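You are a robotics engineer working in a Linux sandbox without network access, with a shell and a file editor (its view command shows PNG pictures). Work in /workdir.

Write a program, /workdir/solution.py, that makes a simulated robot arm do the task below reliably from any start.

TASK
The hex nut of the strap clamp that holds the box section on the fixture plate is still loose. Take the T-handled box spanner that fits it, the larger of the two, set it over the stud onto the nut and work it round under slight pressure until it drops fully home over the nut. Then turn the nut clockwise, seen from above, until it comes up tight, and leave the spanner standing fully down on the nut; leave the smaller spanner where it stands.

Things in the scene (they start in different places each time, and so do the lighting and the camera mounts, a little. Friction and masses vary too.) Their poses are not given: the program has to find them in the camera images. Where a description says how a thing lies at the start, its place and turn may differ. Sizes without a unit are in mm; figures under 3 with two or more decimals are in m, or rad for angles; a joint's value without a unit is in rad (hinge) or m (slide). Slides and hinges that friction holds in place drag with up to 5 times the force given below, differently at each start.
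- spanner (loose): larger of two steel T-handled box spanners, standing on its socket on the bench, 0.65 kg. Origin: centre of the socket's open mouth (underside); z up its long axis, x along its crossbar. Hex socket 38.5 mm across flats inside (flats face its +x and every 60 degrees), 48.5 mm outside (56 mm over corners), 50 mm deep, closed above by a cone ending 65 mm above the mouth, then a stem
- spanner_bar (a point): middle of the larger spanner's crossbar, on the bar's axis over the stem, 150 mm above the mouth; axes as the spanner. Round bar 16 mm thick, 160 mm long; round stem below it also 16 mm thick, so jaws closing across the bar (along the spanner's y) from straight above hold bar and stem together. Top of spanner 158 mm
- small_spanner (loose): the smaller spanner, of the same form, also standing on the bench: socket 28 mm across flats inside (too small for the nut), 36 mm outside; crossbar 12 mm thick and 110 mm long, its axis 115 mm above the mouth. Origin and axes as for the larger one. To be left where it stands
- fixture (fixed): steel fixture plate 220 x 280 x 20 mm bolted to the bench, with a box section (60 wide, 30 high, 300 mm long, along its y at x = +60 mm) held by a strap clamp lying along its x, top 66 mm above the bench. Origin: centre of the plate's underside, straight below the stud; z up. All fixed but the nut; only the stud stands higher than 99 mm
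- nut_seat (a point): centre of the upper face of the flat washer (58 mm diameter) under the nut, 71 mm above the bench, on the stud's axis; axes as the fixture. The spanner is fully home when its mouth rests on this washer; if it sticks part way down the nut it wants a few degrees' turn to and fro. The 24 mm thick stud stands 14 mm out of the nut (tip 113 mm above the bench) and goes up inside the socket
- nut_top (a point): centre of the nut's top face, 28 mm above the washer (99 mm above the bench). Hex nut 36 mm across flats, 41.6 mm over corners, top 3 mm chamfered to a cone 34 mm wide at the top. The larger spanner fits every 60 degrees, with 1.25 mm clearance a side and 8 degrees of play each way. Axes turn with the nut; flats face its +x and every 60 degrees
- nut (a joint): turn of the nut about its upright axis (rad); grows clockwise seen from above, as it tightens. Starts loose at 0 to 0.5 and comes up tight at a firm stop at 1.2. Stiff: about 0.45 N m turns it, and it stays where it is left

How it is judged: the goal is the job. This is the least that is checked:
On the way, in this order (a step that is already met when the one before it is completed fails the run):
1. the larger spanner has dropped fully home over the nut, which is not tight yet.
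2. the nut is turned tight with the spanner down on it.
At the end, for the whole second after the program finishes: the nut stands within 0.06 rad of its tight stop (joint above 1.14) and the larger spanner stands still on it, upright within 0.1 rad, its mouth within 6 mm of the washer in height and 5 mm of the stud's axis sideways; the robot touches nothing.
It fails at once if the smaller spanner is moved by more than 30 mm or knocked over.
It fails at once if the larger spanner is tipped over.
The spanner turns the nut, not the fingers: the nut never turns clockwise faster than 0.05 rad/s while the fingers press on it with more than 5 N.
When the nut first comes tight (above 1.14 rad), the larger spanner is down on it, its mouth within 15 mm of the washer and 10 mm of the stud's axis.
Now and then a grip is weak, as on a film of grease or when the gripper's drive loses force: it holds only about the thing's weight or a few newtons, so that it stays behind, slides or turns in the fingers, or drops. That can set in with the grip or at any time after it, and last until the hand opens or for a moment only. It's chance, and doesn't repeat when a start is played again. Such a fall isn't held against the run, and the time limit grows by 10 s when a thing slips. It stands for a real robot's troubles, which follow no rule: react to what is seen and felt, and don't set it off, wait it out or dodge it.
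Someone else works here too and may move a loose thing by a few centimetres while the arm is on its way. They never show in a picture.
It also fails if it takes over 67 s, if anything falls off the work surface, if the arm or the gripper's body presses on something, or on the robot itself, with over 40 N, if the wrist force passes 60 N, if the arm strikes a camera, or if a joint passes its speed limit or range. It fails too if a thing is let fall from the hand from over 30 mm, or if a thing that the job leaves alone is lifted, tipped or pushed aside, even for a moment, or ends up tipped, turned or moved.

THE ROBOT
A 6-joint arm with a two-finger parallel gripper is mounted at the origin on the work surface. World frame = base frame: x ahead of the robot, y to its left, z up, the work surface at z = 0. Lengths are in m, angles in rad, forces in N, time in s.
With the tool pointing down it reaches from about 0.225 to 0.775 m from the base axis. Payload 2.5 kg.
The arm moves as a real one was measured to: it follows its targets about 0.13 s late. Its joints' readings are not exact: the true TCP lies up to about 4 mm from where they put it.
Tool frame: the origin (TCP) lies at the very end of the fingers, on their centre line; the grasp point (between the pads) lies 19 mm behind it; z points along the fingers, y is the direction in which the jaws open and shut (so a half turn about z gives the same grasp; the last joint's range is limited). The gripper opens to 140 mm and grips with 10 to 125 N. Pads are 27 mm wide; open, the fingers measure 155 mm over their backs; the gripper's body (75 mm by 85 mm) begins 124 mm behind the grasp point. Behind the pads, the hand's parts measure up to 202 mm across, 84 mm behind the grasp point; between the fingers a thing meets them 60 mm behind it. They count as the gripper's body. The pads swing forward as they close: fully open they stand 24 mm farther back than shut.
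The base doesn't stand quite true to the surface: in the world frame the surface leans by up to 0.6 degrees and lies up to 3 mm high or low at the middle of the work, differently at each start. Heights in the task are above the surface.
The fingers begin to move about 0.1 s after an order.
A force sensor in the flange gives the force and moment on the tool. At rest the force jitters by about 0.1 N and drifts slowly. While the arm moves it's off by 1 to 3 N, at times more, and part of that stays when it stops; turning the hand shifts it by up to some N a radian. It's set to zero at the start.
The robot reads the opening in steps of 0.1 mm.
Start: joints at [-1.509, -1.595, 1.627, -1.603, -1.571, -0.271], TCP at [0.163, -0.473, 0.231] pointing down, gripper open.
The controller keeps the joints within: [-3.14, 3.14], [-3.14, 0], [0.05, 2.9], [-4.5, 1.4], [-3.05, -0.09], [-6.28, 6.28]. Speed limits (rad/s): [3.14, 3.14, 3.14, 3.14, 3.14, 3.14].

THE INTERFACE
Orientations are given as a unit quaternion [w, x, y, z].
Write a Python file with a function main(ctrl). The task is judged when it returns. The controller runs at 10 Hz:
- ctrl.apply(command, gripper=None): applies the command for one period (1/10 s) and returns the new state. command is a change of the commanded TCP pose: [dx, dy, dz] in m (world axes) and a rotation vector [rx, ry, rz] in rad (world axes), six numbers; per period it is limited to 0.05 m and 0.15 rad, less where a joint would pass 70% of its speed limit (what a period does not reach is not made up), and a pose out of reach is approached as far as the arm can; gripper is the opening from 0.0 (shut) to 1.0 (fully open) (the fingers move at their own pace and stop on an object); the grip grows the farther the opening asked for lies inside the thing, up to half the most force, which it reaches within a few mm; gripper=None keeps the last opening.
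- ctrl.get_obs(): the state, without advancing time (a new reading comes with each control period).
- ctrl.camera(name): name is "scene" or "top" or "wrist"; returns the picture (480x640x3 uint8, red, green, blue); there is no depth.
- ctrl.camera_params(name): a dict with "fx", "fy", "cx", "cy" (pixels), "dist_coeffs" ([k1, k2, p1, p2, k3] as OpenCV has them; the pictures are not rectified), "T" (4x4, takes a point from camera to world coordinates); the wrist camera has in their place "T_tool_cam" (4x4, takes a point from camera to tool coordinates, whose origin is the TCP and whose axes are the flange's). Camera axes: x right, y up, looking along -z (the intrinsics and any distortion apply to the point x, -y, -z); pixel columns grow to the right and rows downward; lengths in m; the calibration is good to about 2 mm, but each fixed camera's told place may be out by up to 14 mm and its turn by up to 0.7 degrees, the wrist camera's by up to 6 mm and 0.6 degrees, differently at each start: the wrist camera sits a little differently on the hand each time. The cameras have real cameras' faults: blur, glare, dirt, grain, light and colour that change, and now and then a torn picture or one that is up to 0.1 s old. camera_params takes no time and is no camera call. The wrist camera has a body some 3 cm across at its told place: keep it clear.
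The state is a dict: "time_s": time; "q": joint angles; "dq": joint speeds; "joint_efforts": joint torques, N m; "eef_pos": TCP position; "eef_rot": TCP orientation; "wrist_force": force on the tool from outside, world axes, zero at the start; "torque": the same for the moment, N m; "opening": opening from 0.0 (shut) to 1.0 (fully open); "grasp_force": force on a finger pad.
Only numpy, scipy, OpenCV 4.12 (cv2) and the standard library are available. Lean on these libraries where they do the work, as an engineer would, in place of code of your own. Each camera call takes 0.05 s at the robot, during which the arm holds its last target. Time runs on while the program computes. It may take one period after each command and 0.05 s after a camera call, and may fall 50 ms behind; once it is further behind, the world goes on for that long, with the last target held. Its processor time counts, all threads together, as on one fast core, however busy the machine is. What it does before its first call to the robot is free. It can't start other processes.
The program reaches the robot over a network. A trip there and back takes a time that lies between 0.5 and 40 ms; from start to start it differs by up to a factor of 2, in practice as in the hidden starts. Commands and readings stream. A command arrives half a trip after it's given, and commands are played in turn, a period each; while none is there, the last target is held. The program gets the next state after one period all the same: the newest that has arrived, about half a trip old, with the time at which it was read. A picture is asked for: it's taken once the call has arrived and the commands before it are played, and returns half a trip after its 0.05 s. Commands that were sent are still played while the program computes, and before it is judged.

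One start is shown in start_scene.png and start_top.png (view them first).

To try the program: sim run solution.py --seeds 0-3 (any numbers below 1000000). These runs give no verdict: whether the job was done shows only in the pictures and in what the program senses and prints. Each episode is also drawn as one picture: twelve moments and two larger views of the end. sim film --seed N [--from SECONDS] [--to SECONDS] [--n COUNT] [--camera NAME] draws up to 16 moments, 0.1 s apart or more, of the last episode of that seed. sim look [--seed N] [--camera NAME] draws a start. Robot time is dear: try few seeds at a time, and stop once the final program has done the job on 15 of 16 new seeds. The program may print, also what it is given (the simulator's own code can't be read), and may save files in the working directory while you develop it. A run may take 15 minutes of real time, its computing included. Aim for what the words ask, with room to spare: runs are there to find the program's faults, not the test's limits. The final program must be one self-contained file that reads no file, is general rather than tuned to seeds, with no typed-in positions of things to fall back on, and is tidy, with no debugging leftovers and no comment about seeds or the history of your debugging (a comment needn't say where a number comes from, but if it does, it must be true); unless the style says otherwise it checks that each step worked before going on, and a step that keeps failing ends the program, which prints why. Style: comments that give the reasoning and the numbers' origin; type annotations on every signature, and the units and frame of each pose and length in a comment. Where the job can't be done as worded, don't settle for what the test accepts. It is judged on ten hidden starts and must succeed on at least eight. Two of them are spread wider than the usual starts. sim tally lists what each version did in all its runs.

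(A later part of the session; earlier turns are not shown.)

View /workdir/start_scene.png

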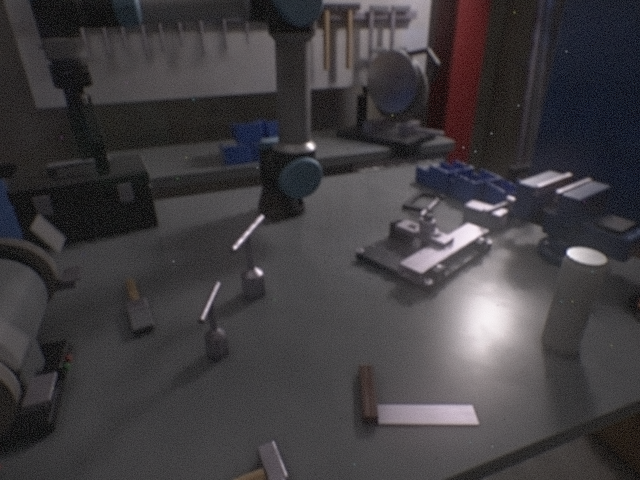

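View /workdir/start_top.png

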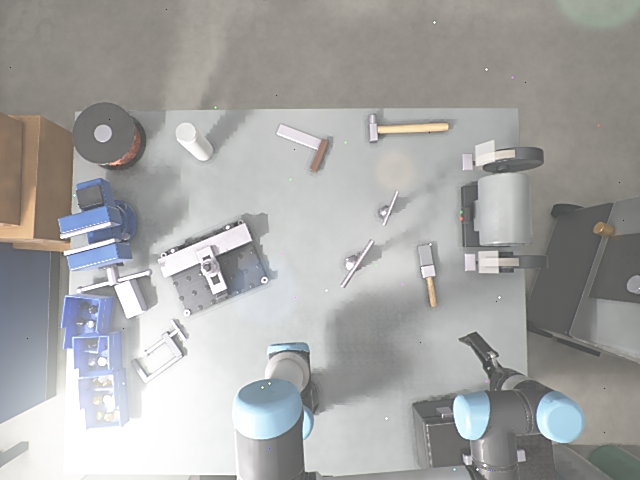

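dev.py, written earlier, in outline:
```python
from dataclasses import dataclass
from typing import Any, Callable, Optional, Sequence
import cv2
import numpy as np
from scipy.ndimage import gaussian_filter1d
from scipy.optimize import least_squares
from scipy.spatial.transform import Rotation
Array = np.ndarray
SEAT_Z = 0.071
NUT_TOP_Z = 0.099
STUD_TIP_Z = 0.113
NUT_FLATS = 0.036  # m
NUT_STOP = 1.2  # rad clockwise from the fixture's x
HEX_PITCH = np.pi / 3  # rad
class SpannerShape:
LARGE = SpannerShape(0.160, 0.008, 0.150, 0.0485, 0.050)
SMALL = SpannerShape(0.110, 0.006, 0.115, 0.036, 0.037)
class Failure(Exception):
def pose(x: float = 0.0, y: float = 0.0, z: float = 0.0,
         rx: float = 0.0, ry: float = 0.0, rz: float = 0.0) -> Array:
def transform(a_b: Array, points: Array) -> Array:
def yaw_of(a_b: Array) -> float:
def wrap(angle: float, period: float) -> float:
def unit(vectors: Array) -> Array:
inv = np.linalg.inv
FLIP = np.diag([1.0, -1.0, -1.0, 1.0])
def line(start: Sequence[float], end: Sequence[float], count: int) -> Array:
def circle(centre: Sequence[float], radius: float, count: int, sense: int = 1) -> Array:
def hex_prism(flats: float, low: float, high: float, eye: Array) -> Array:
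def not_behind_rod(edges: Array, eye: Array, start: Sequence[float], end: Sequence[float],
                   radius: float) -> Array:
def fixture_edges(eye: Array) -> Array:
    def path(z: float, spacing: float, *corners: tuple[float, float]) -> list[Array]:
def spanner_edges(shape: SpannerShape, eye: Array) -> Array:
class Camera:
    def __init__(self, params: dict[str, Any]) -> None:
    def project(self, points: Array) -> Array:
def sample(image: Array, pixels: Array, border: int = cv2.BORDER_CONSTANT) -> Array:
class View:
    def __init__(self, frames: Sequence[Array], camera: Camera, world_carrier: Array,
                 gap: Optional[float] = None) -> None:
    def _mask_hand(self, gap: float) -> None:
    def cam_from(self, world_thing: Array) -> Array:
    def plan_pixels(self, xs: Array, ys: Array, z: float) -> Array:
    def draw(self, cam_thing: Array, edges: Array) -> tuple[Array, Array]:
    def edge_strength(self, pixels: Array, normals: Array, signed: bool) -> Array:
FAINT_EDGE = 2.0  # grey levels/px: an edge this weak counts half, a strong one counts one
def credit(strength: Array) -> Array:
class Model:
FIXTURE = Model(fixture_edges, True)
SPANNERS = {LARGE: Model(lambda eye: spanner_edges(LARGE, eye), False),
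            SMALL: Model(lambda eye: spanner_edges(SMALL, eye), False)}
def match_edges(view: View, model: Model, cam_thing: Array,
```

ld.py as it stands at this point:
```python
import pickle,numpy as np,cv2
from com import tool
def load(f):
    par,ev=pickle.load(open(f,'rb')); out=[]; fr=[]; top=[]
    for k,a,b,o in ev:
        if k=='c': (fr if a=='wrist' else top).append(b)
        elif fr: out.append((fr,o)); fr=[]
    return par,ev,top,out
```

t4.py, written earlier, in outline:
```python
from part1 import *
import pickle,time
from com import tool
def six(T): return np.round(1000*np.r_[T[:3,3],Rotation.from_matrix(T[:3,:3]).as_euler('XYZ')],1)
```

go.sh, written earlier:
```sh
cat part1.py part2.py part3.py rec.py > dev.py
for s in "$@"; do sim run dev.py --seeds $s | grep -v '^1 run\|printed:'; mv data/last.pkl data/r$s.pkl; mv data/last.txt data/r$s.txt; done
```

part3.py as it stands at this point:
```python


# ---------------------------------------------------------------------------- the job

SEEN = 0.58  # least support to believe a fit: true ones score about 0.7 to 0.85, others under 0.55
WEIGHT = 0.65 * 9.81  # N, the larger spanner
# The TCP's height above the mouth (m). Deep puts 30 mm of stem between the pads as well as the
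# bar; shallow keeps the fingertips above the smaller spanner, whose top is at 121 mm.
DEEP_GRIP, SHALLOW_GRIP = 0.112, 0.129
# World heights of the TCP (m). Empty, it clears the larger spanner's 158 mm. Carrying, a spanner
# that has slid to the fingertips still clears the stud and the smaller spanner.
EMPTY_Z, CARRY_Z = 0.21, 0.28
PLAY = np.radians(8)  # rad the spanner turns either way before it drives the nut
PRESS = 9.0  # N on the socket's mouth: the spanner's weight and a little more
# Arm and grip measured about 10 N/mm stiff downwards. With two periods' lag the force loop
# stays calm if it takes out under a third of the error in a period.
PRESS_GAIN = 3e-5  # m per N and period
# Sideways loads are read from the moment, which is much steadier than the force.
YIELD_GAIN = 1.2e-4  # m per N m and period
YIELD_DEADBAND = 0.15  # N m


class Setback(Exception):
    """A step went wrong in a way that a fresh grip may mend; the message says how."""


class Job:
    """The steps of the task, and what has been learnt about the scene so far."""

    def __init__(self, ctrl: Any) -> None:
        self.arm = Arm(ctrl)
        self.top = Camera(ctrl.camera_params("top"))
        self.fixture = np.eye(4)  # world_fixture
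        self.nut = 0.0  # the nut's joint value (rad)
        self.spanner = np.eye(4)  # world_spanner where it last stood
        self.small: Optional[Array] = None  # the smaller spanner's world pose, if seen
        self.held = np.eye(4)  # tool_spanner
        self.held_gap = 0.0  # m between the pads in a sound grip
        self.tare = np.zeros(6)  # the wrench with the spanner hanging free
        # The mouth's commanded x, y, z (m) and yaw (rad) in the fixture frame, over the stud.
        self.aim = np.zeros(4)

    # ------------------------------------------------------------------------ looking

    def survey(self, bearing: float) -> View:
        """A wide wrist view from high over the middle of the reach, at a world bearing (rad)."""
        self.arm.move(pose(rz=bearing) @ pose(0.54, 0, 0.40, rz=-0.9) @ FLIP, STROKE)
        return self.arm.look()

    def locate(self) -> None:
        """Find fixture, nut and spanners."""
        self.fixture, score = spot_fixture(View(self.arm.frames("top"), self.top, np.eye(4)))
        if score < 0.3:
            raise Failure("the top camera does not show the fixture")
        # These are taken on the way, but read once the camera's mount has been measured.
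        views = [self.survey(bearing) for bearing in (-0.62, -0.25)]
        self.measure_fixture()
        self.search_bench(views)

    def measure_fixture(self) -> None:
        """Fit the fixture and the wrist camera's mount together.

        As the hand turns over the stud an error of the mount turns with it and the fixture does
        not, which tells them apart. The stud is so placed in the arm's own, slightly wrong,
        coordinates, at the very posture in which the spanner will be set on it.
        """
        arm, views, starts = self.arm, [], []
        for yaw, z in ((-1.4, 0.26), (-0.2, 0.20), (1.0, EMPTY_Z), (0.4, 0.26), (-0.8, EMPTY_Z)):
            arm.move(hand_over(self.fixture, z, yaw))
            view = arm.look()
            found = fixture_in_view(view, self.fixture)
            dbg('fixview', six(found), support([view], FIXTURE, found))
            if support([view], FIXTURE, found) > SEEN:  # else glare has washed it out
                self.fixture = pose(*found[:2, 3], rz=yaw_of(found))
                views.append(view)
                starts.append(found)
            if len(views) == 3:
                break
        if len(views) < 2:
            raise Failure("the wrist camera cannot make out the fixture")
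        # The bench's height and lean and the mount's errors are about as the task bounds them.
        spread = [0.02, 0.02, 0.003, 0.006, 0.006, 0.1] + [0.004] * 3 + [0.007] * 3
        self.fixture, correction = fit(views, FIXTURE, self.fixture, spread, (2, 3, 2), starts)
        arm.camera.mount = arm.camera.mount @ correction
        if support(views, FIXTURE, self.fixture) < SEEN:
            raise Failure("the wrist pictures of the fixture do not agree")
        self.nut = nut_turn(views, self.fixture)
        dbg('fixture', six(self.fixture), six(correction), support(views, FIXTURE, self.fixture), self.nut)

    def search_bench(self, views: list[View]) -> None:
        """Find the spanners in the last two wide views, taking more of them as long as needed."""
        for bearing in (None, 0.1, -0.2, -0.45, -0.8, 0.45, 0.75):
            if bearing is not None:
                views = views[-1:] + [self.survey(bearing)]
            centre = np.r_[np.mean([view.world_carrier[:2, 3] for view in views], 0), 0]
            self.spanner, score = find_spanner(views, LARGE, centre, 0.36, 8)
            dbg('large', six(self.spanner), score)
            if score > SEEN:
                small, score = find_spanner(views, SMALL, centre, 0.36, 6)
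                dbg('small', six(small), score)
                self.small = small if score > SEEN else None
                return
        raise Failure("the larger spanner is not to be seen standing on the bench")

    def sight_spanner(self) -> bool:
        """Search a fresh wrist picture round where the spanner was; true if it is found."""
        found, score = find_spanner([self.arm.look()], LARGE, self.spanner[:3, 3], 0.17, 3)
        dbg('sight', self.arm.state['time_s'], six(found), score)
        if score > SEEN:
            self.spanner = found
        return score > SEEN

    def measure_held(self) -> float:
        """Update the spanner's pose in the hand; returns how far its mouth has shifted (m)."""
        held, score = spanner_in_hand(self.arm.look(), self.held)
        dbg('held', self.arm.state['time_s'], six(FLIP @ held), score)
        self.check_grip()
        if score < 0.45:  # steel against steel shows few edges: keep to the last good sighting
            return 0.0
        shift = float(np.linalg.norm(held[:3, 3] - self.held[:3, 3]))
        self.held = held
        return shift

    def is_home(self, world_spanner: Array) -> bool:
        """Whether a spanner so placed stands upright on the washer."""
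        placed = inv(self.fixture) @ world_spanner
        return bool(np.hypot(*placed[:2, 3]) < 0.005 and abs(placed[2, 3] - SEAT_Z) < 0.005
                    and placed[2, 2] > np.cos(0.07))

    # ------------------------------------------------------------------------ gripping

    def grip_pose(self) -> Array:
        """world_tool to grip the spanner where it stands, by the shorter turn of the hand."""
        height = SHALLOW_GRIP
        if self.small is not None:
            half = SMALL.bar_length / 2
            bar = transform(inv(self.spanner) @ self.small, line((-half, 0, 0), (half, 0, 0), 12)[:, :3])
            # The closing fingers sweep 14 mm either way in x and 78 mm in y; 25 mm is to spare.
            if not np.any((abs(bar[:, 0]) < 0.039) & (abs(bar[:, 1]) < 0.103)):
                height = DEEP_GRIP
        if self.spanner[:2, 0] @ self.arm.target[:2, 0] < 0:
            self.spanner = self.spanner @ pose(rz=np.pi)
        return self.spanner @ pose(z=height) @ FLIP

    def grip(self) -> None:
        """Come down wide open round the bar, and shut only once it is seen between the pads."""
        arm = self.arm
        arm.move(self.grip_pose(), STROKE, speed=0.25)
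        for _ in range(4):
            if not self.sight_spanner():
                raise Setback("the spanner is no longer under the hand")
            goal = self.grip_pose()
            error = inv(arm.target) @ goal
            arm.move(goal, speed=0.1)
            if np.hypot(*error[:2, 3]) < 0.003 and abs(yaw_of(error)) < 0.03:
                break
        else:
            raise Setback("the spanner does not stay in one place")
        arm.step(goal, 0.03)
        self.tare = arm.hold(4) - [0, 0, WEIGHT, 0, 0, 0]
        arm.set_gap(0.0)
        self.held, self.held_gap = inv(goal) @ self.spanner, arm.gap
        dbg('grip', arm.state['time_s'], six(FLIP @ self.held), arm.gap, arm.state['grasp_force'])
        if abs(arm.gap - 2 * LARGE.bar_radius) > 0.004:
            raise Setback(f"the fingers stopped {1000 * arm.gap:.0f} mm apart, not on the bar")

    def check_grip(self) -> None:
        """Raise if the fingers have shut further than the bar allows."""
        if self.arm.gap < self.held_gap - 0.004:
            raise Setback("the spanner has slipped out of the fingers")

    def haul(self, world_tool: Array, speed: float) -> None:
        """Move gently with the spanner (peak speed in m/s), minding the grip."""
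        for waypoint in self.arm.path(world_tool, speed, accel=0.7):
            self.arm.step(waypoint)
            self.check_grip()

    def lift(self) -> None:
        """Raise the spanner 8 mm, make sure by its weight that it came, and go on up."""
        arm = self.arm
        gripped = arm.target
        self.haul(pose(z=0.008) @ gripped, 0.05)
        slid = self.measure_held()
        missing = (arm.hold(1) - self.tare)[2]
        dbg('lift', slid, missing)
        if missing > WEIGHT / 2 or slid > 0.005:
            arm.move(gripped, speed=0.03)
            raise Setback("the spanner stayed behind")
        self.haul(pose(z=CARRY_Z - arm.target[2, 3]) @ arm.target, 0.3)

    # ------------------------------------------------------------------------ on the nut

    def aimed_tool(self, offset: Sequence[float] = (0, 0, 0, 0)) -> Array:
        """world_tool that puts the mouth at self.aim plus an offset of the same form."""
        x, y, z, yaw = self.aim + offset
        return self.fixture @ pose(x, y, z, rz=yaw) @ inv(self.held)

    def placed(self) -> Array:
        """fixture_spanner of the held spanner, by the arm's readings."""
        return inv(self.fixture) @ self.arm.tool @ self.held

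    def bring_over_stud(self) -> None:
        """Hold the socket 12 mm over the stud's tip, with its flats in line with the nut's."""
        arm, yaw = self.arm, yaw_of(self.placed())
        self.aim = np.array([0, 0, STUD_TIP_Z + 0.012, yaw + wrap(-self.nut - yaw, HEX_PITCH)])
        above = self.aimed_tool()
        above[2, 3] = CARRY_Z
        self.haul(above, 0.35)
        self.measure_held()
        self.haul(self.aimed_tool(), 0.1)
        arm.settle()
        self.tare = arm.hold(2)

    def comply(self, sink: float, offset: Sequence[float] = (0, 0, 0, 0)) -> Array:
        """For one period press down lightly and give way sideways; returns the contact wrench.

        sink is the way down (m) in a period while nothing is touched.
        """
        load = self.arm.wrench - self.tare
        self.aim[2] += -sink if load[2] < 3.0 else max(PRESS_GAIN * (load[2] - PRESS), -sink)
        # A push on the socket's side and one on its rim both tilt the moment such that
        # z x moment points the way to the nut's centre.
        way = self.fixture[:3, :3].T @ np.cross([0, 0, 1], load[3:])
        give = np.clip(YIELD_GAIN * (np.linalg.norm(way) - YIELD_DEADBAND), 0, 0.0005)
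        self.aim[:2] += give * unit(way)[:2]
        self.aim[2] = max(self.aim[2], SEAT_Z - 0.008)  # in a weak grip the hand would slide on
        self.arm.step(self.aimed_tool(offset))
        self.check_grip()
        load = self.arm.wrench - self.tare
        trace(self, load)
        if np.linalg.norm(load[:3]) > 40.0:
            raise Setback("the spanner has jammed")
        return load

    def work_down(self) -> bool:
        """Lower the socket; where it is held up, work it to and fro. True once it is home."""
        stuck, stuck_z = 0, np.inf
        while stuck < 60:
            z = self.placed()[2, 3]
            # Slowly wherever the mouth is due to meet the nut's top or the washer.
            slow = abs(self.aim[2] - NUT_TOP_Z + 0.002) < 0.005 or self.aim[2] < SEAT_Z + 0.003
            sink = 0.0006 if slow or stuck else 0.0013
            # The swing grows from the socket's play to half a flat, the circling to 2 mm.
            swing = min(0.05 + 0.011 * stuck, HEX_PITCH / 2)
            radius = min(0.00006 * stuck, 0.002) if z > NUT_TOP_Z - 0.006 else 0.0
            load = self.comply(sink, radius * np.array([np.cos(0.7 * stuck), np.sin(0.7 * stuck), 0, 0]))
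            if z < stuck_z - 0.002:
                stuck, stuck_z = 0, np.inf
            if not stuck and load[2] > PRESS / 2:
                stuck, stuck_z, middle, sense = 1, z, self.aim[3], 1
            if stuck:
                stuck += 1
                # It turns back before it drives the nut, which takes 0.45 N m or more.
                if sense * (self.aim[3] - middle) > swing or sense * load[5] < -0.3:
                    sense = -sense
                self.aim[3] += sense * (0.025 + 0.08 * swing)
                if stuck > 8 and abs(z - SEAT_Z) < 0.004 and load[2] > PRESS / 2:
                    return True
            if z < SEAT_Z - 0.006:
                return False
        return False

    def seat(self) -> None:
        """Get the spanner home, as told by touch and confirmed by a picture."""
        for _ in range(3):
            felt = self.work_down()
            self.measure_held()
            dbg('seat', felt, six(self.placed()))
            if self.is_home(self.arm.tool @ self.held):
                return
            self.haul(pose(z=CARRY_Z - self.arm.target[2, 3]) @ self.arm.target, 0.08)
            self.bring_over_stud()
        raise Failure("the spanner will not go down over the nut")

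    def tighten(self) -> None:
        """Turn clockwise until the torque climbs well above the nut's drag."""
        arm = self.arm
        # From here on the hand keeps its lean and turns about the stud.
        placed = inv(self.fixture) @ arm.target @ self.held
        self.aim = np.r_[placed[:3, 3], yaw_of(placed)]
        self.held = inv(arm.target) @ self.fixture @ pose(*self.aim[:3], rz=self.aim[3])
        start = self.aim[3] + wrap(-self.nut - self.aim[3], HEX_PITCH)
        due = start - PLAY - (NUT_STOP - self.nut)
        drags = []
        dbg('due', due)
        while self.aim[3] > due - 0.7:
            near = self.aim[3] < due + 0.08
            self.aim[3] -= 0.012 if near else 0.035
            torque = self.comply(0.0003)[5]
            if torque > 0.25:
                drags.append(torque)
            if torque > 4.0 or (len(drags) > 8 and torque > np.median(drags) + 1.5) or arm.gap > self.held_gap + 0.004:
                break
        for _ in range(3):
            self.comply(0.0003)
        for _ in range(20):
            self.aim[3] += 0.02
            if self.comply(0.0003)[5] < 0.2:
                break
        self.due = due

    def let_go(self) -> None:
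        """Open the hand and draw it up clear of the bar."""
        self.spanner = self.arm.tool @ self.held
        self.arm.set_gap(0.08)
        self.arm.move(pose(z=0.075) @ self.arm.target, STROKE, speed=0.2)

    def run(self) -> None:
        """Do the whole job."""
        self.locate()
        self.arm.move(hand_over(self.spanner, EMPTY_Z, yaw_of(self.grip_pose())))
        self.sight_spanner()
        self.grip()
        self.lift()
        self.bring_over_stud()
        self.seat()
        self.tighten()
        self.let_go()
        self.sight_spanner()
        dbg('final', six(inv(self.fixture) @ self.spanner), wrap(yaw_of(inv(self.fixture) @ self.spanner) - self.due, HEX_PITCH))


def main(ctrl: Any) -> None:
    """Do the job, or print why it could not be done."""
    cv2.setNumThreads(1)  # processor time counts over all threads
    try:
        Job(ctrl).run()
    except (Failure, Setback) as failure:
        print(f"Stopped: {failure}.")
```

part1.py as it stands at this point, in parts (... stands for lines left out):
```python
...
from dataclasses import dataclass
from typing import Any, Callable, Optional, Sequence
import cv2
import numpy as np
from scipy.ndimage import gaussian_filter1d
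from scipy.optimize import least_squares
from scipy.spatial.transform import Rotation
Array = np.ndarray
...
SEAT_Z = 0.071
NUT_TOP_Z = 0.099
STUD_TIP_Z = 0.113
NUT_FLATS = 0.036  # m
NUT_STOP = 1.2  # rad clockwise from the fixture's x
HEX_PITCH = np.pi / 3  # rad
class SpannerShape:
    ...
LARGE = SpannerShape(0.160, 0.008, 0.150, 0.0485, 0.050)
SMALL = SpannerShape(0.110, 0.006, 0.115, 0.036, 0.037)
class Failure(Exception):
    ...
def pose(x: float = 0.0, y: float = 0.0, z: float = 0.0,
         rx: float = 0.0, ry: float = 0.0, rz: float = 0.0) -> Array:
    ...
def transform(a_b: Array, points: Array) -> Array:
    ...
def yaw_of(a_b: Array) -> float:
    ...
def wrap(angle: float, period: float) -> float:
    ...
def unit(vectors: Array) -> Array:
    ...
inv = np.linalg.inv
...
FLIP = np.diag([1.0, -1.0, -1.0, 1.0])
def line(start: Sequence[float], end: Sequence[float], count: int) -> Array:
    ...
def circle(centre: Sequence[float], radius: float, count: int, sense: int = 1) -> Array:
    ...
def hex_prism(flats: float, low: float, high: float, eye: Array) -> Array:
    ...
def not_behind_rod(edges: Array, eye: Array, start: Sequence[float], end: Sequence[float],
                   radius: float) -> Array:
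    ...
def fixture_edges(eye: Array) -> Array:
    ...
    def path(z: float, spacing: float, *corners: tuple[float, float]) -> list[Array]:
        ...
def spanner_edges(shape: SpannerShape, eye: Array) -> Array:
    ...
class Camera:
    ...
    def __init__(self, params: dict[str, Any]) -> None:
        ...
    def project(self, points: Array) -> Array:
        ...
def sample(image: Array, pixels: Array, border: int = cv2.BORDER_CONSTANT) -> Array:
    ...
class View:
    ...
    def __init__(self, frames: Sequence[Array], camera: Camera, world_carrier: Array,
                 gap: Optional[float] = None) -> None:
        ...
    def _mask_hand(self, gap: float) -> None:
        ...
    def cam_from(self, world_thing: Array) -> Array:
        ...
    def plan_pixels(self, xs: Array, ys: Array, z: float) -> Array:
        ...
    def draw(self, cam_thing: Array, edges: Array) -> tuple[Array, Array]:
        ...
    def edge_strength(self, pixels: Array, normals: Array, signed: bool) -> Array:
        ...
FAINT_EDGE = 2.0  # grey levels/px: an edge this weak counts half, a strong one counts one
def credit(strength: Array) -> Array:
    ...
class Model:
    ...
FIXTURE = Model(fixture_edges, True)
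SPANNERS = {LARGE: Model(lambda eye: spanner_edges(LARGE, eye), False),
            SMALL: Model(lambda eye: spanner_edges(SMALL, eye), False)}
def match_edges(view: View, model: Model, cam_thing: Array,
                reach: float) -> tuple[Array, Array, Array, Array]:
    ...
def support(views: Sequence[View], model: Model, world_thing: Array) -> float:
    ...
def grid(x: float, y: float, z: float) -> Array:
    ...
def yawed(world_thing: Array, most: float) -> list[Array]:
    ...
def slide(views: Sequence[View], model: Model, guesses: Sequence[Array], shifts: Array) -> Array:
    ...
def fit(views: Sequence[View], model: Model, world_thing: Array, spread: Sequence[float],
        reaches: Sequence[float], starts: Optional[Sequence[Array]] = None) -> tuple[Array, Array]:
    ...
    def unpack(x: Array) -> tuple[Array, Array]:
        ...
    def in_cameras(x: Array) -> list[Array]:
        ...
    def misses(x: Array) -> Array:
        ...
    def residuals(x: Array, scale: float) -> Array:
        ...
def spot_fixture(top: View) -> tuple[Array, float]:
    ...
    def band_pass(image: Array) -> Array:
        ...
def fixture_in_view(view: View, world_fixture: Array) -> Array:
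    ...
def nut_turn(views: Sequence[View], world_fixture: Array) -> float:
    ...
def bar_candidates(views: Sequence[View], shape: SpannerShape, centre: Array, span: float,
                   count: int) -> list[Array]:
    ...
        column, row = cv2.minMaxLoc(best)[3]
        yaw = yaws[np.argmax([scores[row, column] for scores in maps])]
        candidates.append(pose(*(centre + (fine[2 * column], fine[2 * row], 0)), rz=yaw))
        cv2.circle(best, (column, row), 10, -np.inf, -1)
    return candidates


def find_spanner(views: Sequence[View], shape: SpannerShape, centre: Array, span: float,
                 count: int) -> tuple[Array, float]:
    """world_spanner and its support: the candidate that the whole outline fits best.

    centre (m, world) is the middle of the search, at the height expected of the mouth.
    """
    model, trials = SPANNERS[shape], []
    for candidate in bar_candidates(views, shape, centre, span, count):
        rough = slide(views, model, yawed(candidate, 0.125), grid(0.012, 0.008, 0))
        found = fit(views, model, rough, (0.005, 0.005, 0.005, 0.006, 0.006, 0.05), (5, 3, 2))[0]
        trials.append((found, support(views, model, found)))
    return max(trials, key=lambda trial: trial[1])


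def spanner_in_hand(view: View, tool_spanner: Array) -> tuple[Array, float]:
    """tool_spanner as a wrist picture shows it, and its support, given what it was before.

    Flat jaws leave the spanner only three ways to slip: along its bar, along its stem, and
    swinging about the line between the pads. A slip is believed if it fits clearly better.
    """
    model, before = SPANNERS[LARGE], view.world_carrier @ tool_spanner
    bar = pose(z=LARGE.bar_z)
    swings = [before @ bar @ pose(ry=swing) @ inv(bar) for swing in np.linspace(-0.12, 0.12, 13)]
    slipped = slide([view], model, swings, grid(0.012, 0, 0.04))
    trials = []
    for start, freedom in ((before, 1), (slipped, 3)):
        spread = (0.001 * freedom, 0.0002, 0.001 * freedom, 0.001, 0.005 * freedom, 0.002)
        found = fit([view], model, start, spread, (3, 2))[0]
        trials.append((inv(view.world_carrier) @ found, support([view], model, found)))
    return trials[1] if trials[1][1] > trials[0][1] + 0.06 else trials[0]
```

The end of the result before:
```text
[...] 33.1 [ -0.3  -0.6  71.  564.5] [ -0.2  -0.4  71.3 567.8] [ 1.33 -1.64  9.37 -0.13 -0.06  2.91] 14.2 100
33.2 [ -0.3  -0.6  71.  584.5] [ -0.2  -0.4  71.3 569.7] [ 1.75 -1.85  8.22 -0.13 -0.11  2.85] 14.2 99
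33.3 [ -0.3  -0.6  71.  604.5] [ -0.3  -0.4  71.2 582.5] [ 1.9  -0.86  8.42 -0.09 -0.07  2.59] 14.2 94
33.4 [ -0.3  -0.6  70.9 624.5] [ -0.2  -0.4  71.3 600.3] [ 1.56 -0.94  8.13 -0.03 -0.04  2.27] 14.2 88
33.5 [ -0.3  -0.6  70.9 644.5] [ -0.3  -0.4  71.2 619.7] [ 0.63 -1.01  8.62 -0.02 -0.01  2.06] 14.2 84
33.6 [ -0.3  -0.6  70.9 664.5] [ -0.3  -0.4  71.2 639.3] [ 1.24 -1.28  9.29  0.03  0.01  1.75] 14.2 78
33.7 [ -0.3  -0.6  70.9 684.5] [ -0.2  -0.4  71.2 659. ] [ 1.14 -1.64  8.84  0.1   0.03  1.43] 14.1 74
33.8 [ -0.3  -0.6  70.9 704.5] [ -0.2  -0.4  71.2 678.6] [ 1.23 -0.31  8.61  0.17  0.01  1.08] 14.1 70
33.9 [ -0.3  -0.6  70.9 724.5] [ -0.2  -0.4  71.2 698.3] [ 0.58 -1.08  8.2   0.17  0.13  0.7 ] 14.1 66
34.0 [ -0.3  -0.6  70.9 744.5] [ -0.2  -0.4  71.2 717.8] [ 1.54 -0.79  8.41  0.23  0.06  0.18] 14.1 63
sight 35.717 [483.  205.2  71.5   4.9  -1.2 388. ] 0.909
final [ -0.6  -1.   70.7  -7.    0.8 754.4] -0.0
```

```bash
cd /workdir; python3 - <<'E'
s=open('part3.py').read()
a=s.index("    def tighten("); b=s.index("def main(")
s=s[:a]+'''    def tighten(self) -> None:
        """Turn clockwise until the torque climbs well above the nut's drag, then ease off."""
        arm = self.arm
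        # From here on the hand keeps its lean and turns about the stud.
        placed = inv(self.fixture) @ arm.target @ self.held
        self.aim = np.r_[placed[:3, 3], yaw_of(placed)]
        self.held = inv(arm.target) @ self.fixture @ pose(*self.aim[:3], rz=self.aim[3])
        # The spanner's yaw (rad, fixture frame) when it drives a nut that stands at zero.
        zero = HEX_PITCH * round((self.aim[3] + self.nut) / HEX_PITCH) - PLAY
        drags, torque, driven, enough = [], 0.0, 0.0, TIGHT_TORQUE
        while torque < enough and driven < NUT_STOP + 0.6 and arm.gap < self.held_gap + 0.003:
            self.aim[3] -= 0.035 if driven < NUT_STOP - 0.09 else 0.012
            before, torque = torque, self.comply(0.0003)[5]
            driven = wrap(zero - yaw_of(self.placed()), 2 * np.pi) - torque / GRIP_STIFFNESS
            if torque > 0.25:
                self.nut = float(np.clip(driven, self.nut, NUT_STOP))
                if abs(torque - before) < 0.06:  # a steady torque: the nut is running
                    drags.append(torque)
            if len(drags) > 5 and driven > NUT_STOP - 0.1:
                enough = min(np.median(drags) + 1.2, TIGHT_TORQUE)
        # Unwind the fingers, or they would flick the bar as they open.
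        for _ in range(15):
            self.aim[3] += 0.025
            if self.comply(0.0003)[5] < 0.5:
                break
        dbg('tight', arm.state['time_s'], np.median(drags or [0]), torque, driven, arm.gap)
        if torque < enough:
            raise Setback("the spanner turned in the fingers")

    # ------------------------------------------------------------------------ the whole

    def let_go(self) -> None:
        """Open the hand and draw it up clear of the bar of the standing spanner."""
        arm = self.arm
        arm.set_gap(0.07)
        rise = max(self.spanner[2, 3] + EMPTY_Z - arm.target[2, 3], 0.0)
        arm.move(pose(z=rise) @ arm.target, STROKE, speed=0.2)

    def approach(self) -> None:
        """Bring the empty hand over the spanner and see it there; search again if need be."""
        for _ in range(2):
            z = self.spanner[2, 3] + EMPTY_Z
            self.arm.move(hand_over(self.spanner, z, yaw_of(self.grip_pose())), STROKE)
            if self.sight_spanner():
                return
            place = self.arm.target
            self.search_bench([self.survey(np.arctan2(place[1, 3], place[0, 3]))])
        raise Failure("the larger spanner cannot be made out from close by")

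    def attempt(self) -> None:
        """Take the spanner from where it stands and go on to the end of the job."""
        self.approach()
        self.grip()
        if not self.is_home(self.spanner):
            self.lift()
            self.bring_over_stud()
            self.seat()
        try:
            self.tighten()
        finally:
            self.spanner = self.fixture @ pose(z=SEAT_Z, rz=yaw_of(self.placed()))
        self.let_go()
        if not self.sight_spanner():
            print("The nut was felt to come tight, but the last picture is unclear.")
            return
        # Let go where it stopped, the spanner still shows how far the nut was driven.
        short = wrap(yaw_of(inv(self.fixture) @ self.spanner) + PLAY + NUT_STOP, HEX_PITCH)
        dbg('final', six(inv(self.fixture) @ self.spanner), short)
        if not self.is_home(self.spanner) or short > 0.06:
            raise Setback("the spanner does not stand as it should on a tight nut")
        print("The nut is tight and the spanner stands home on it.")

    def run(self) -> None:
        """Do the job, with a fresh grip after each setback."""
        self.locate()
        for _ in range(4):
            try:
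                self.attempt()
                return
            except Setback as setback:
                print(f"At {self.arm.state['time_s']:.1f} s {setback}.")
                self.let_go()
        raise Failure("four grips in a row went wrong")


'''+s[b:].replace("(Failure, Setback)","Failure")
s=s.replace('''YIELD_DEADBAND = 0.15  # N m
''','''YIELD_DEADBAND = 0.15  # N m
JAM_FORCE = 35.0  # N, well short of the wrist's 60 N limit
TIGHT_TORQUE = 3.0  # N m: more than the stiffest nut's drag, 5 x 0.45 N m
GRIP_STIFFNESS = 14.0  # N m/rad, measured: the fingers wind up under torque
''')
s=s.replace('''        if np.linalg.norm(load[:3]) > 40.0:
            raise Setback("the spanner has jammed")
''','')
s=s.replace("            if z < SEAT_Z - 0.006:\n","            if z < SEAT_Z - 0.006 or np.linalg.norm(load[:3]) > JAM_FORCE:\n")
s=s.replace('''        if self.arm.gap < self.held_gap - 0.004:
''','''        if self.arm.gap < self.held_gap - 0.004:
            # It has fallen straight down: over the stud, or else to the bench.
            placed = self.placed()
            z = SEAT_Z if np.hypot(*placed[:2, 3]) < 0.01 else 0.0
            self.spanner = self.fixture @ pose(*placed[:2, 3], z, rz=yaw_of(placed))
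''')
open('part3.py','w').write(s)
E
bash go.sh 9 10 15 16 39 37
```

```text
seed 9: ran (35.2 s, 2.27 s of it while the program computed)
  peaks (forces smoothed over 0.04 s; joint_speed as a share of its limit): {'wrist_N': 8.82, 'joint_speed': 0.42}; upsets: ['spanner was moved 22 mm at 12.7 s']
    fixview [676.8 203.2   1.    0.    2.5 255.7] 0.917
    fixview [678.4 199.3   0.9  -0.9   1.6 256.4] 0.966
    fixview [682.7 199.3   1.    3.8   1.2 256.4] 0.958
    fixture [680.6 202.4   0.4   2.5   2.8 255.3] [-2.4 -2.3  0.1 -1.8 -2.6  0.3] 0.948 0.407
    large [ 526.8  -45.3    1.5    9.8   -0.4 1058.1] 0.736
    small [ 585.1 -264.4    2.8    3.8   -1.5 2237.2] 0.69
    sight 12.175 [ 526.7  -48.3    2.8    1.1   -0.3 1061.1] 0.757
    sight 13.517 [ 507.3  -60.7   -2.5   -1.3   -1.8 1061.7] 0.841
    sight 14.55 [ 507.6  -60.     2.2    2.1   -0.4 1060.6] 0.854
    grip 15.692 [  -0.    0. -112.    0.    0.    0.] 0.014 61.622
    held 16.383 [   0.5   -0.1 -112.2    0.5   -2.1    0.5] 0.897
    lift 0.001 -1.191
    held 19.642 [   0.6   -0.  -112.6    0.5   -4.3    0.8] 0.872
    held 27.4 [   0.5   -0.  -112.6    0.6   -4.1    2.4] 0.825
    seat True [ -0.1  -0.4  70.8  -0.1   0.  662.9]
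    tight 31.967 1.067 2.31 1.184 0.014
    sight 33.758 [ 680.4  202.6   69.2    0.7    3.6 3107. ] 0.843
    final [  -0.3    0.4   68.8   -1.5    1.1 2851.7] 0.003
    The nut is tight and the spanner stands home on it.
    END 33.9
seed 9 drawn, picture: /workdir/pics/film_9_9.png
seed 10: ran (34.1 s, 2.1 s of it while the program computed)
  peaks (forces smoothed over 0.04 s; joint_speed as a share of its limit): {'wrist_N': 8.31, 'joint_speed': 0.42}
    fixview [ 713.9  104.    -0.1   11.5   -0.3 -305.9] 0.962
    fixview [ 704.9  102.    -0.2   14.     2.7 -306.3] 0.96
    fixview [ 702.9   93.    -0.1    7.8    8.9 -306.3] 0.946
    fixture [ 710.4   96.3   -0.2    8.1    2.3 -308.5] [ 2.6 -4.7 -1.6  4.2  4.1  3.4] 0.956 0.407
    large [ 548.7 -146.2   -0.3    6.6    2.2 2815.4] 0.745
    small [ 452.7 -191.1    0.1   11.    -6.1 2546.5] 0.777
    sight 12.45 [ 549.  -147.     0.6   15.7   -3.5 2783.6] 0.804
    sight 13.7 [ 548.2 -147.3   -0.3    6.1    3.8 2806.7] 0.903
    grip 14.75 [   0.   -0. -129.   -0.    0.   -0.] 0.013 62.524
    held 15.458 [  -0.1    0.  -129.4    0.2    0.1    0.4] 0.708
    lift 0.0 -1.352
    held 18.725 [   0.3    0.1 -129.     0.5   -2.6    1.5] 0.672
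    held 26.292 [   0.4    0.  -128.9    0.8   -3.6    1.9] 0.678
    seat True [  -0.     0.    71.4    0.    -1.4 -385.5]
    tight 30.95 1.002 2.316 1.196 0.013
    sight 32.658 [ 711.1   95.1   71.5   -1.4   -1.2 1486.4] 0.773
    final [   0.7   -0.4   71.7   -8.    -6.3 1794.8] -0.007
    The nut is tight and the spanner stands home on it.
    END 32.7917
seed 10 drawn, picture: /workdir/pics/film_10_10.png
seed 15: ran (34.83 s, 2.08 s of it while the program computed)
  peaks (forces smoothed over 0.04 s; joint_speed as a share of its limit): {'wrist_N': 6.54, 'joint_speed': 0.42}
    fixview [ 639.3  252.4    5.8   24.1   -6.7 -404.3] 0.88
    fixview [ 630.7  252.2    6.2   17.6    3.3 -404.8] 0.94
    fixview [ 626.3  244.4    6.2    5.2    5.  -404.7] 0.934
    fixture [ 634.2  245.5    1.8   12.1   -5.4 -405.8] [ 3.9 -0.3  3.2 13.5  4.8  2.5] 0.917 0.477
    large [ 550.3 -234.    -0.5   19.9   -9.  3103.6] 0.722
    small [ 657.5 -240.4    5.4   10.3    1.5  369.6] 0.566
    sight 12.883 [ 548.5 -235.4   -3.2    5.7   -5.2 3084.8] 0.863
    sight 14.1 [ 549.  -235.2   -2.6    8.9   -7.8 3084.7] 0.895
    grip 15.142 [   0.    0. -129.    0.    0.    0.] 0.013 62.553
    held 15.825 [   0.2    0.1 -129.1   -0.    -1.     0.3] 0.737
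    lift 0.0 0.616
    held 19.683 [   0.7    0.2 -129.    -0.5   -0.3    1.3] 0.672
    held 27.342 [   0.8    0.3 -129.2   -0.6   -2.1    2. ] 0.696
    seat True [ -0.    0.1  70.6   1.3  -2.1 592.4]
    tight 31.7 1.055 2.289 1.186 0.013
    sight 33.383 [ 633.6  244.9   71.2   10.8   -3.6 2443.8] 0.863
    final [  -0.3    0.2   69.4   -1.9    1.1 2849.6] 0.0
    The nut is tight and the spanner stands home on it.
    END 33.525
seed 15 drawn, picture: /workdir/pics/film_11_15.png
seed 16: ran (34.37 s, 2.27 s of it while the program computed)
  peaks (forces smoothed over 0.04 s; joint_speed as a share of its limit): {'wrist_N': 8.76, 'joint_speed': 0.42}; upsets: ['spanner was moved 20 mm at 11.0 s']
    fixview [ 470.6  102.7    7.7    5.3    0.5 -133.8] 0.961
    fixview [ 465.3   96.2    7.2   -1.     1.5 -132.4] 0.992
    fixview [ 468.7   88.7    7.6   -6.1   -0.2 -131.7] 0.982
    fixture [ 472.4   95.1    2.5    0.1   -1.9 -138.2] [ 1.1 -5.6  3.2  6.5 -3.6  4.9] 0.978 0.372
    large [ 547.7 -229.5    2.2   -5.2   -2.4  203.6] 0.712
    small [ 464.4 -246.2    3.6    4.1   -5.6 2857.4] 0.754
    sight 11.975 [ 564.8 -234.9    1.3   -6.6    5.6  202.6] 0.793
    sight 13.317 [ 564.4 -235.     1.7   -4.7    1.2  203. ] 0.838
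    grip 14.358 [   0.    0. -112.   -0.    0.    0.] 0.014 61.525
    held 15.058 [   0.4   -0.  -111.8   -0.2   -1.    -0.7] 0.757
    lift 0.0 -1.097
    held 18.425 [   1.3    0.1 -111.2   -0.8   -5.3   -1.1] 0.71
    held 26.417 [   1.2    0.1 -111.2   -0.9   -5.1   -1. ] 0.711
    seat True [ -0.9  -0.8  70.1  -0.1   0.  696.4]
    tight 31.1 0.795 2.089 1.19 0.014
    sight 32.9 [ 472.    95.3   74.4   -2.3    0.4 2706.6] 0.891
    final [  -0.3    0.1   71.9   -2.7    1.9 2844.8] -0.004
    The nut is tight and the spanner stands home on it.
    END 33.0583
seed 16 drawn, picture: /workdir/pics/film_12_16.png
seed 39: ran (37.37 s, 2.37 s of it while the program computed)
  peaks (forces smoothed over 0.04 s; joint_speed as a share of its limit): {'wrist_N': 6.85, 'joint_speed': 0.44}
    fixview [ 621.9  206.3    6.6   20.    -9.3 -165.5] 0.96
    fixview [ 622.4  201.8    6.6   15.9   -5.1 -165.2] 0.965
    fixview [ 625.9  200.4    6.5    6.1   -3.4 -165.3] 0.98
    fixture [ 625.   203.9    2.1   12.2   -9.7 -168.2] [-3.1  0.   3.9  8.1  0.7  3.3] 0.968 0.11
    large [ 392.5 -196.3   -2.1    2.6    4.7 1601.6] 0.691
    small [ 631.4 -215.4   -0.7   11.4   -8.1 3096.1] 0.724
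    sight 12.983 [ 390.5 -198.6   -5.4    2.3   -1.5 1597.1] 0.678
    sight 14.333 [ 392.9 -197.6   -6.8    8.8  -10.2 1572.1] 0.756
    grip 15.383 [   0.    0. -112.    0.    0.    0.] 0.014 61.267
    held 16.175 [   0.1    0.1 -111.9   -0.2   -6.4    0.8] 0.758
    lift 0.0 0.256
    held 20.05 [   0.     0.1 -111.9   -0.3   -3.9    0.5] 0.832
    held 28.592 [  -0.1    0.1 -111.9   -0.4   -3.1    1.4] 0.815
    seat True [   0.4   -0.6   67.3   -0.7   -1.  2006. ]
    tight 34.05 1.034 2.345 1.177 0.014
    sight 35.942 [ 714.4  212.4   72.    -1.4   -1.8 1401.9] 0.459
    The nut was felt to come tight, but the last picture is unclear.
    END 36.0583
seed 39 drawn, picture: /workdir/pics/film_13_39.png
seed 37: ran (36.98 s, 2.29 s of it while the program computed)
  peaks (forces smoothed over 0.04 s; joint_speed as a share of its limit): {'wrist_N': 8.08, 'joint_speed': 0.42}
    fixview [478.3 125.4  -4.4  -7.6   1.9 188. ] 0.845
    fixview [476.3 123.1  -4.3  -7.9  -3.5 188.1] 0.88
    fixview [477.8 120.1  -4.2  -4.2  -6.3 187.5] 0.848
    fixture [479.2 122.6  -1.5  -4.2  -2.1 188.2] [ 1.6 -2.9 -3.5 -1.7 -4.  -1.3] 0.857 0.041
    large [ 563.5 -414.9    0.6   -5.5   -0.2 1672.2] 0.891
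    small [ 443.1 -240.7    2.5   -0.4    2.2  126.5] 0.839
    sight 12.867 [ 561.6 -415.6    2.8   -3.4   -2.2 1670.5] 0.952
    sight 14.192 [ 561.6 -416.3    4.4   -2.7   -2.1 1668.5] 0.905
    grip 15.242 [   0.    0. -112.    0.    0.   -0.] 0.014 61.742
    held 15.925 [  -0.     0.  -112.9    0.1    0.8    0.4] 0.78
    lift 0.001 -0.32
    held 20.183 [  -0.3   -0.1 -112.7    0.3    1.4    2.5] 0.791
    held 28.058 [  -0.7   -0.  -113.2    0.4    2.4    4.1] 0.8
    seat True [  -0.2   -0.6   70.9   -0.9    0.5 1029.3]
    tight 33.733 1.105 2.363 1.175 0.014
    sight 35.525 [ 478.4  123.4   69.2    3.    -3.1 3019.3] 0.792
    final [  -0.6    0.6   70.7    6.9   -2.4 2831.1] -0.018
    The nut is tight and the spanner stands home on it.
    END 35.6667
seed 37 drawn, picture: /workdir/pics/film_14_37.png
```

```bash
cd /workdir; python3 - <<'E'
s=open('part1.py').read()
a=s.index("def find_spanner("); b=s.index("def spanner_in_hand(")
s=s[:a]+'''def best_spanner(views: Sequence[View], shape: SpannerShape, candidates: Sequence[Array],
                 height_spread: float) -> tuple[Array, float]:
    """world_spanner and its support: the candidate that the whole outline fits best.

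    height_spread (m) is how freely the fit may change a candidate's height.
    """
    model, trials = SPANNERS[shape], []
    spread = (0.005, 0.005, height_spread, 0.003, 0.003, 0.05)
    for candidate in candidates:
        rough = slide(views, model, yawed(candidate, 0.125), grid(0.012, 0.008, 0))
        found = fit(views, model, rough, spread, (5, 3, 2))[0]
        trials.append((found, support(views, model, found)))
    return max(trials, key=lambda trial: trial[1])


'''+s[b:]
open('part1.py','w').write(s)
s=open('part3.py').read()
s=s.replace('''    def search_bench(''','''    def candidates(self, views: Sequence[View], shape: SpannerShape, centre: Array, span: float,
                   count: int) -> list[Array]:
        """bar_candidates, leaning as the fixture shows the bench to lean."""
        lean = self.fixture @ pose(rz=-yaw_of(self.fixture))
        lean[:3, 3] = 0
        return [pose(*found[:3, 3]) @ lean @ pose(rz=yaw_of(found))
                for found in bar_candidates(views, shape, centre, span, count)]

    def search_bench(''')
s=s.replace("self.spanner, score = find_spanner(views, LARGE, centre, 0.36, 8)","guesses = self.candidates(views, LARGE, centre, 0.36, 8)\n            self.spanner, score = best_spanner(views, LARGE, guesses, 0.003)")
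s=s.replace("small, score = find_spanner(views, SMALL, centre, 0.36, 6)","guesses = [guess for guess in self.candidates(views, SMALL, centre, 0.36, 8)\n                           if np.linalg.norm(guess[:3, 3] - self.spanner[:3, 3]) > 0.045]\n                small, score = best_spanner(views, SMALL, guesses, 0.003)")
s=s.replace("found, score = find_spanner([self.arm.look()], LARGE, self.spanner[:3, 3], 0.17, 3)","""views = [self.arm.look()]
        guesses = [self.spanner] + self.candidates(views, LARGE, self.spanner[:3, 3], 0.17, 4)
        # One picture tells little of the height, so that is held close to what is known.
        found, score = best_spanner(views, LARGE, guesses, HS)""")
s=s.replace("PLAY = ","HS = 0.0005\nPLAY = ",1)
open('part3.py','w').write(s)
E
cat part1.py part2.py part3.py rec.py > dev.py
cat > t6.py <<'E'
import dev,sys
from dev import *
from ld import load,tool
from t4 import over
cv2.setNumThreads(1); dev.dbg=lambda *a:None
def replay(s):
    par,ev,top,VV=load(f'data/r{s}.pkl')
    class C:
        def get_obs(_): return ev[0][3]
        def camera_params(_,n): return par[n]
    j=Job(C()); it=iter(VV); a=j.arm; j.views=[]
    def look():
        f,o=next(it); a.state=o; j.views.append(View(f,a.camera,tool(o),max(.022,o['opening']*.14))); return j.views[-1]
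    a.look=look; a.move=lambda *a,**k:None; a.frames=lambda n:top[:3]
    j.locate(); return j,VV
if __name__=='__main__':
  ims=[]
  for s,zt in {2:-1.8,9:1.8,10:-.6,15:-2.4,16:3.4,39:-3,37:3.3}.items():
    out=[]
    for hs in (.0003,.0005,.001):
        dev.HS=hs; j,VV=replay(s); z0=j.spanner[2,3]*1000-zt
        for f,o in VV[5:]:
            if o['opening']<.5: break
            j.sight_spanner()
        out.append((round(j.spanner[2,3]*1000-zt,1),round(support(j.views[-1:],SPANNERS[LARGE],j.spanner),2)))
    print(s,round(z0,1),np.array(out).ravel(),six(j.spanner),six(j.fixture)); ims.append(over(j.views[-1],[(SPANNERS[LARGE],j.spanner)])[:,190:450])
  cv2.imwrite('m1.png',np.vstack([np.hstack(ims),np.hstack([load(f'data/r{s}.pkl')[3][-1][0][0][:,190:450,::-1] for s in (2,9,10,15,16,39,37)])]))
E
OMP_NUM_THREADS=1 python3 t6.py
```

View /workdir/m1.png

```text
2 1.8 [1.4  0.87 1.1  0.88 0.7  0.88] [ 626.1 -171.5   -1.1   13.    -7.5 1547.8] [ 484.3  206.7    0.9   11.1   -4.4 -366.4]
9 -0.3 [0.1  0.86 0.3  0.85 0.4  0.85] [ 507.6  -59.9    2.2    2.4   -0.3 1060.6] [680.6 202.4   0.4   2.5   2.8 255.3]
10 0.6 [0.5  0.91 0.4  0.91 0.3  0.91] [ 548.  -147.    -0.3    8.3    4.9 2806.8] [ 710.4   96.3   -0.2    8.1    2.3 -308.5]
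15 1.2 [ 0.6   0.92  0.1   0.91 -0.1   0.91] [ 549.2 -235.    -2.5   10.7   -9.2 3084.5] [ 634.2  245.5    1.8   12.1   -5.4 -405.8]
16 -1.2 [-0.6   0.84 -1.4   0.84 -1.4   0.84] [ 564.8 -234.7    2.    -2.7   -1.9  202.7] [ 472.4   95.1    2.5    0.1   -1.9 -138.2]
39 -0.5 [-0.7   0.67 -0.9   0.76 -3.2   0.77] [ 393.  -196.7   -6.2   14.7  -10.6 1571.9] [ 625.   203.9    2.1   12.2   -9.7 -168.2]
37 -2.6 [-2.2   0.89 -1.9   0.91  0.7   0.92] [ 561.8 -416.6    4.    -4.5   -3.2 1669.5] [479.2 122.6  -1.5  -4.2  -2.1 188.2]
```

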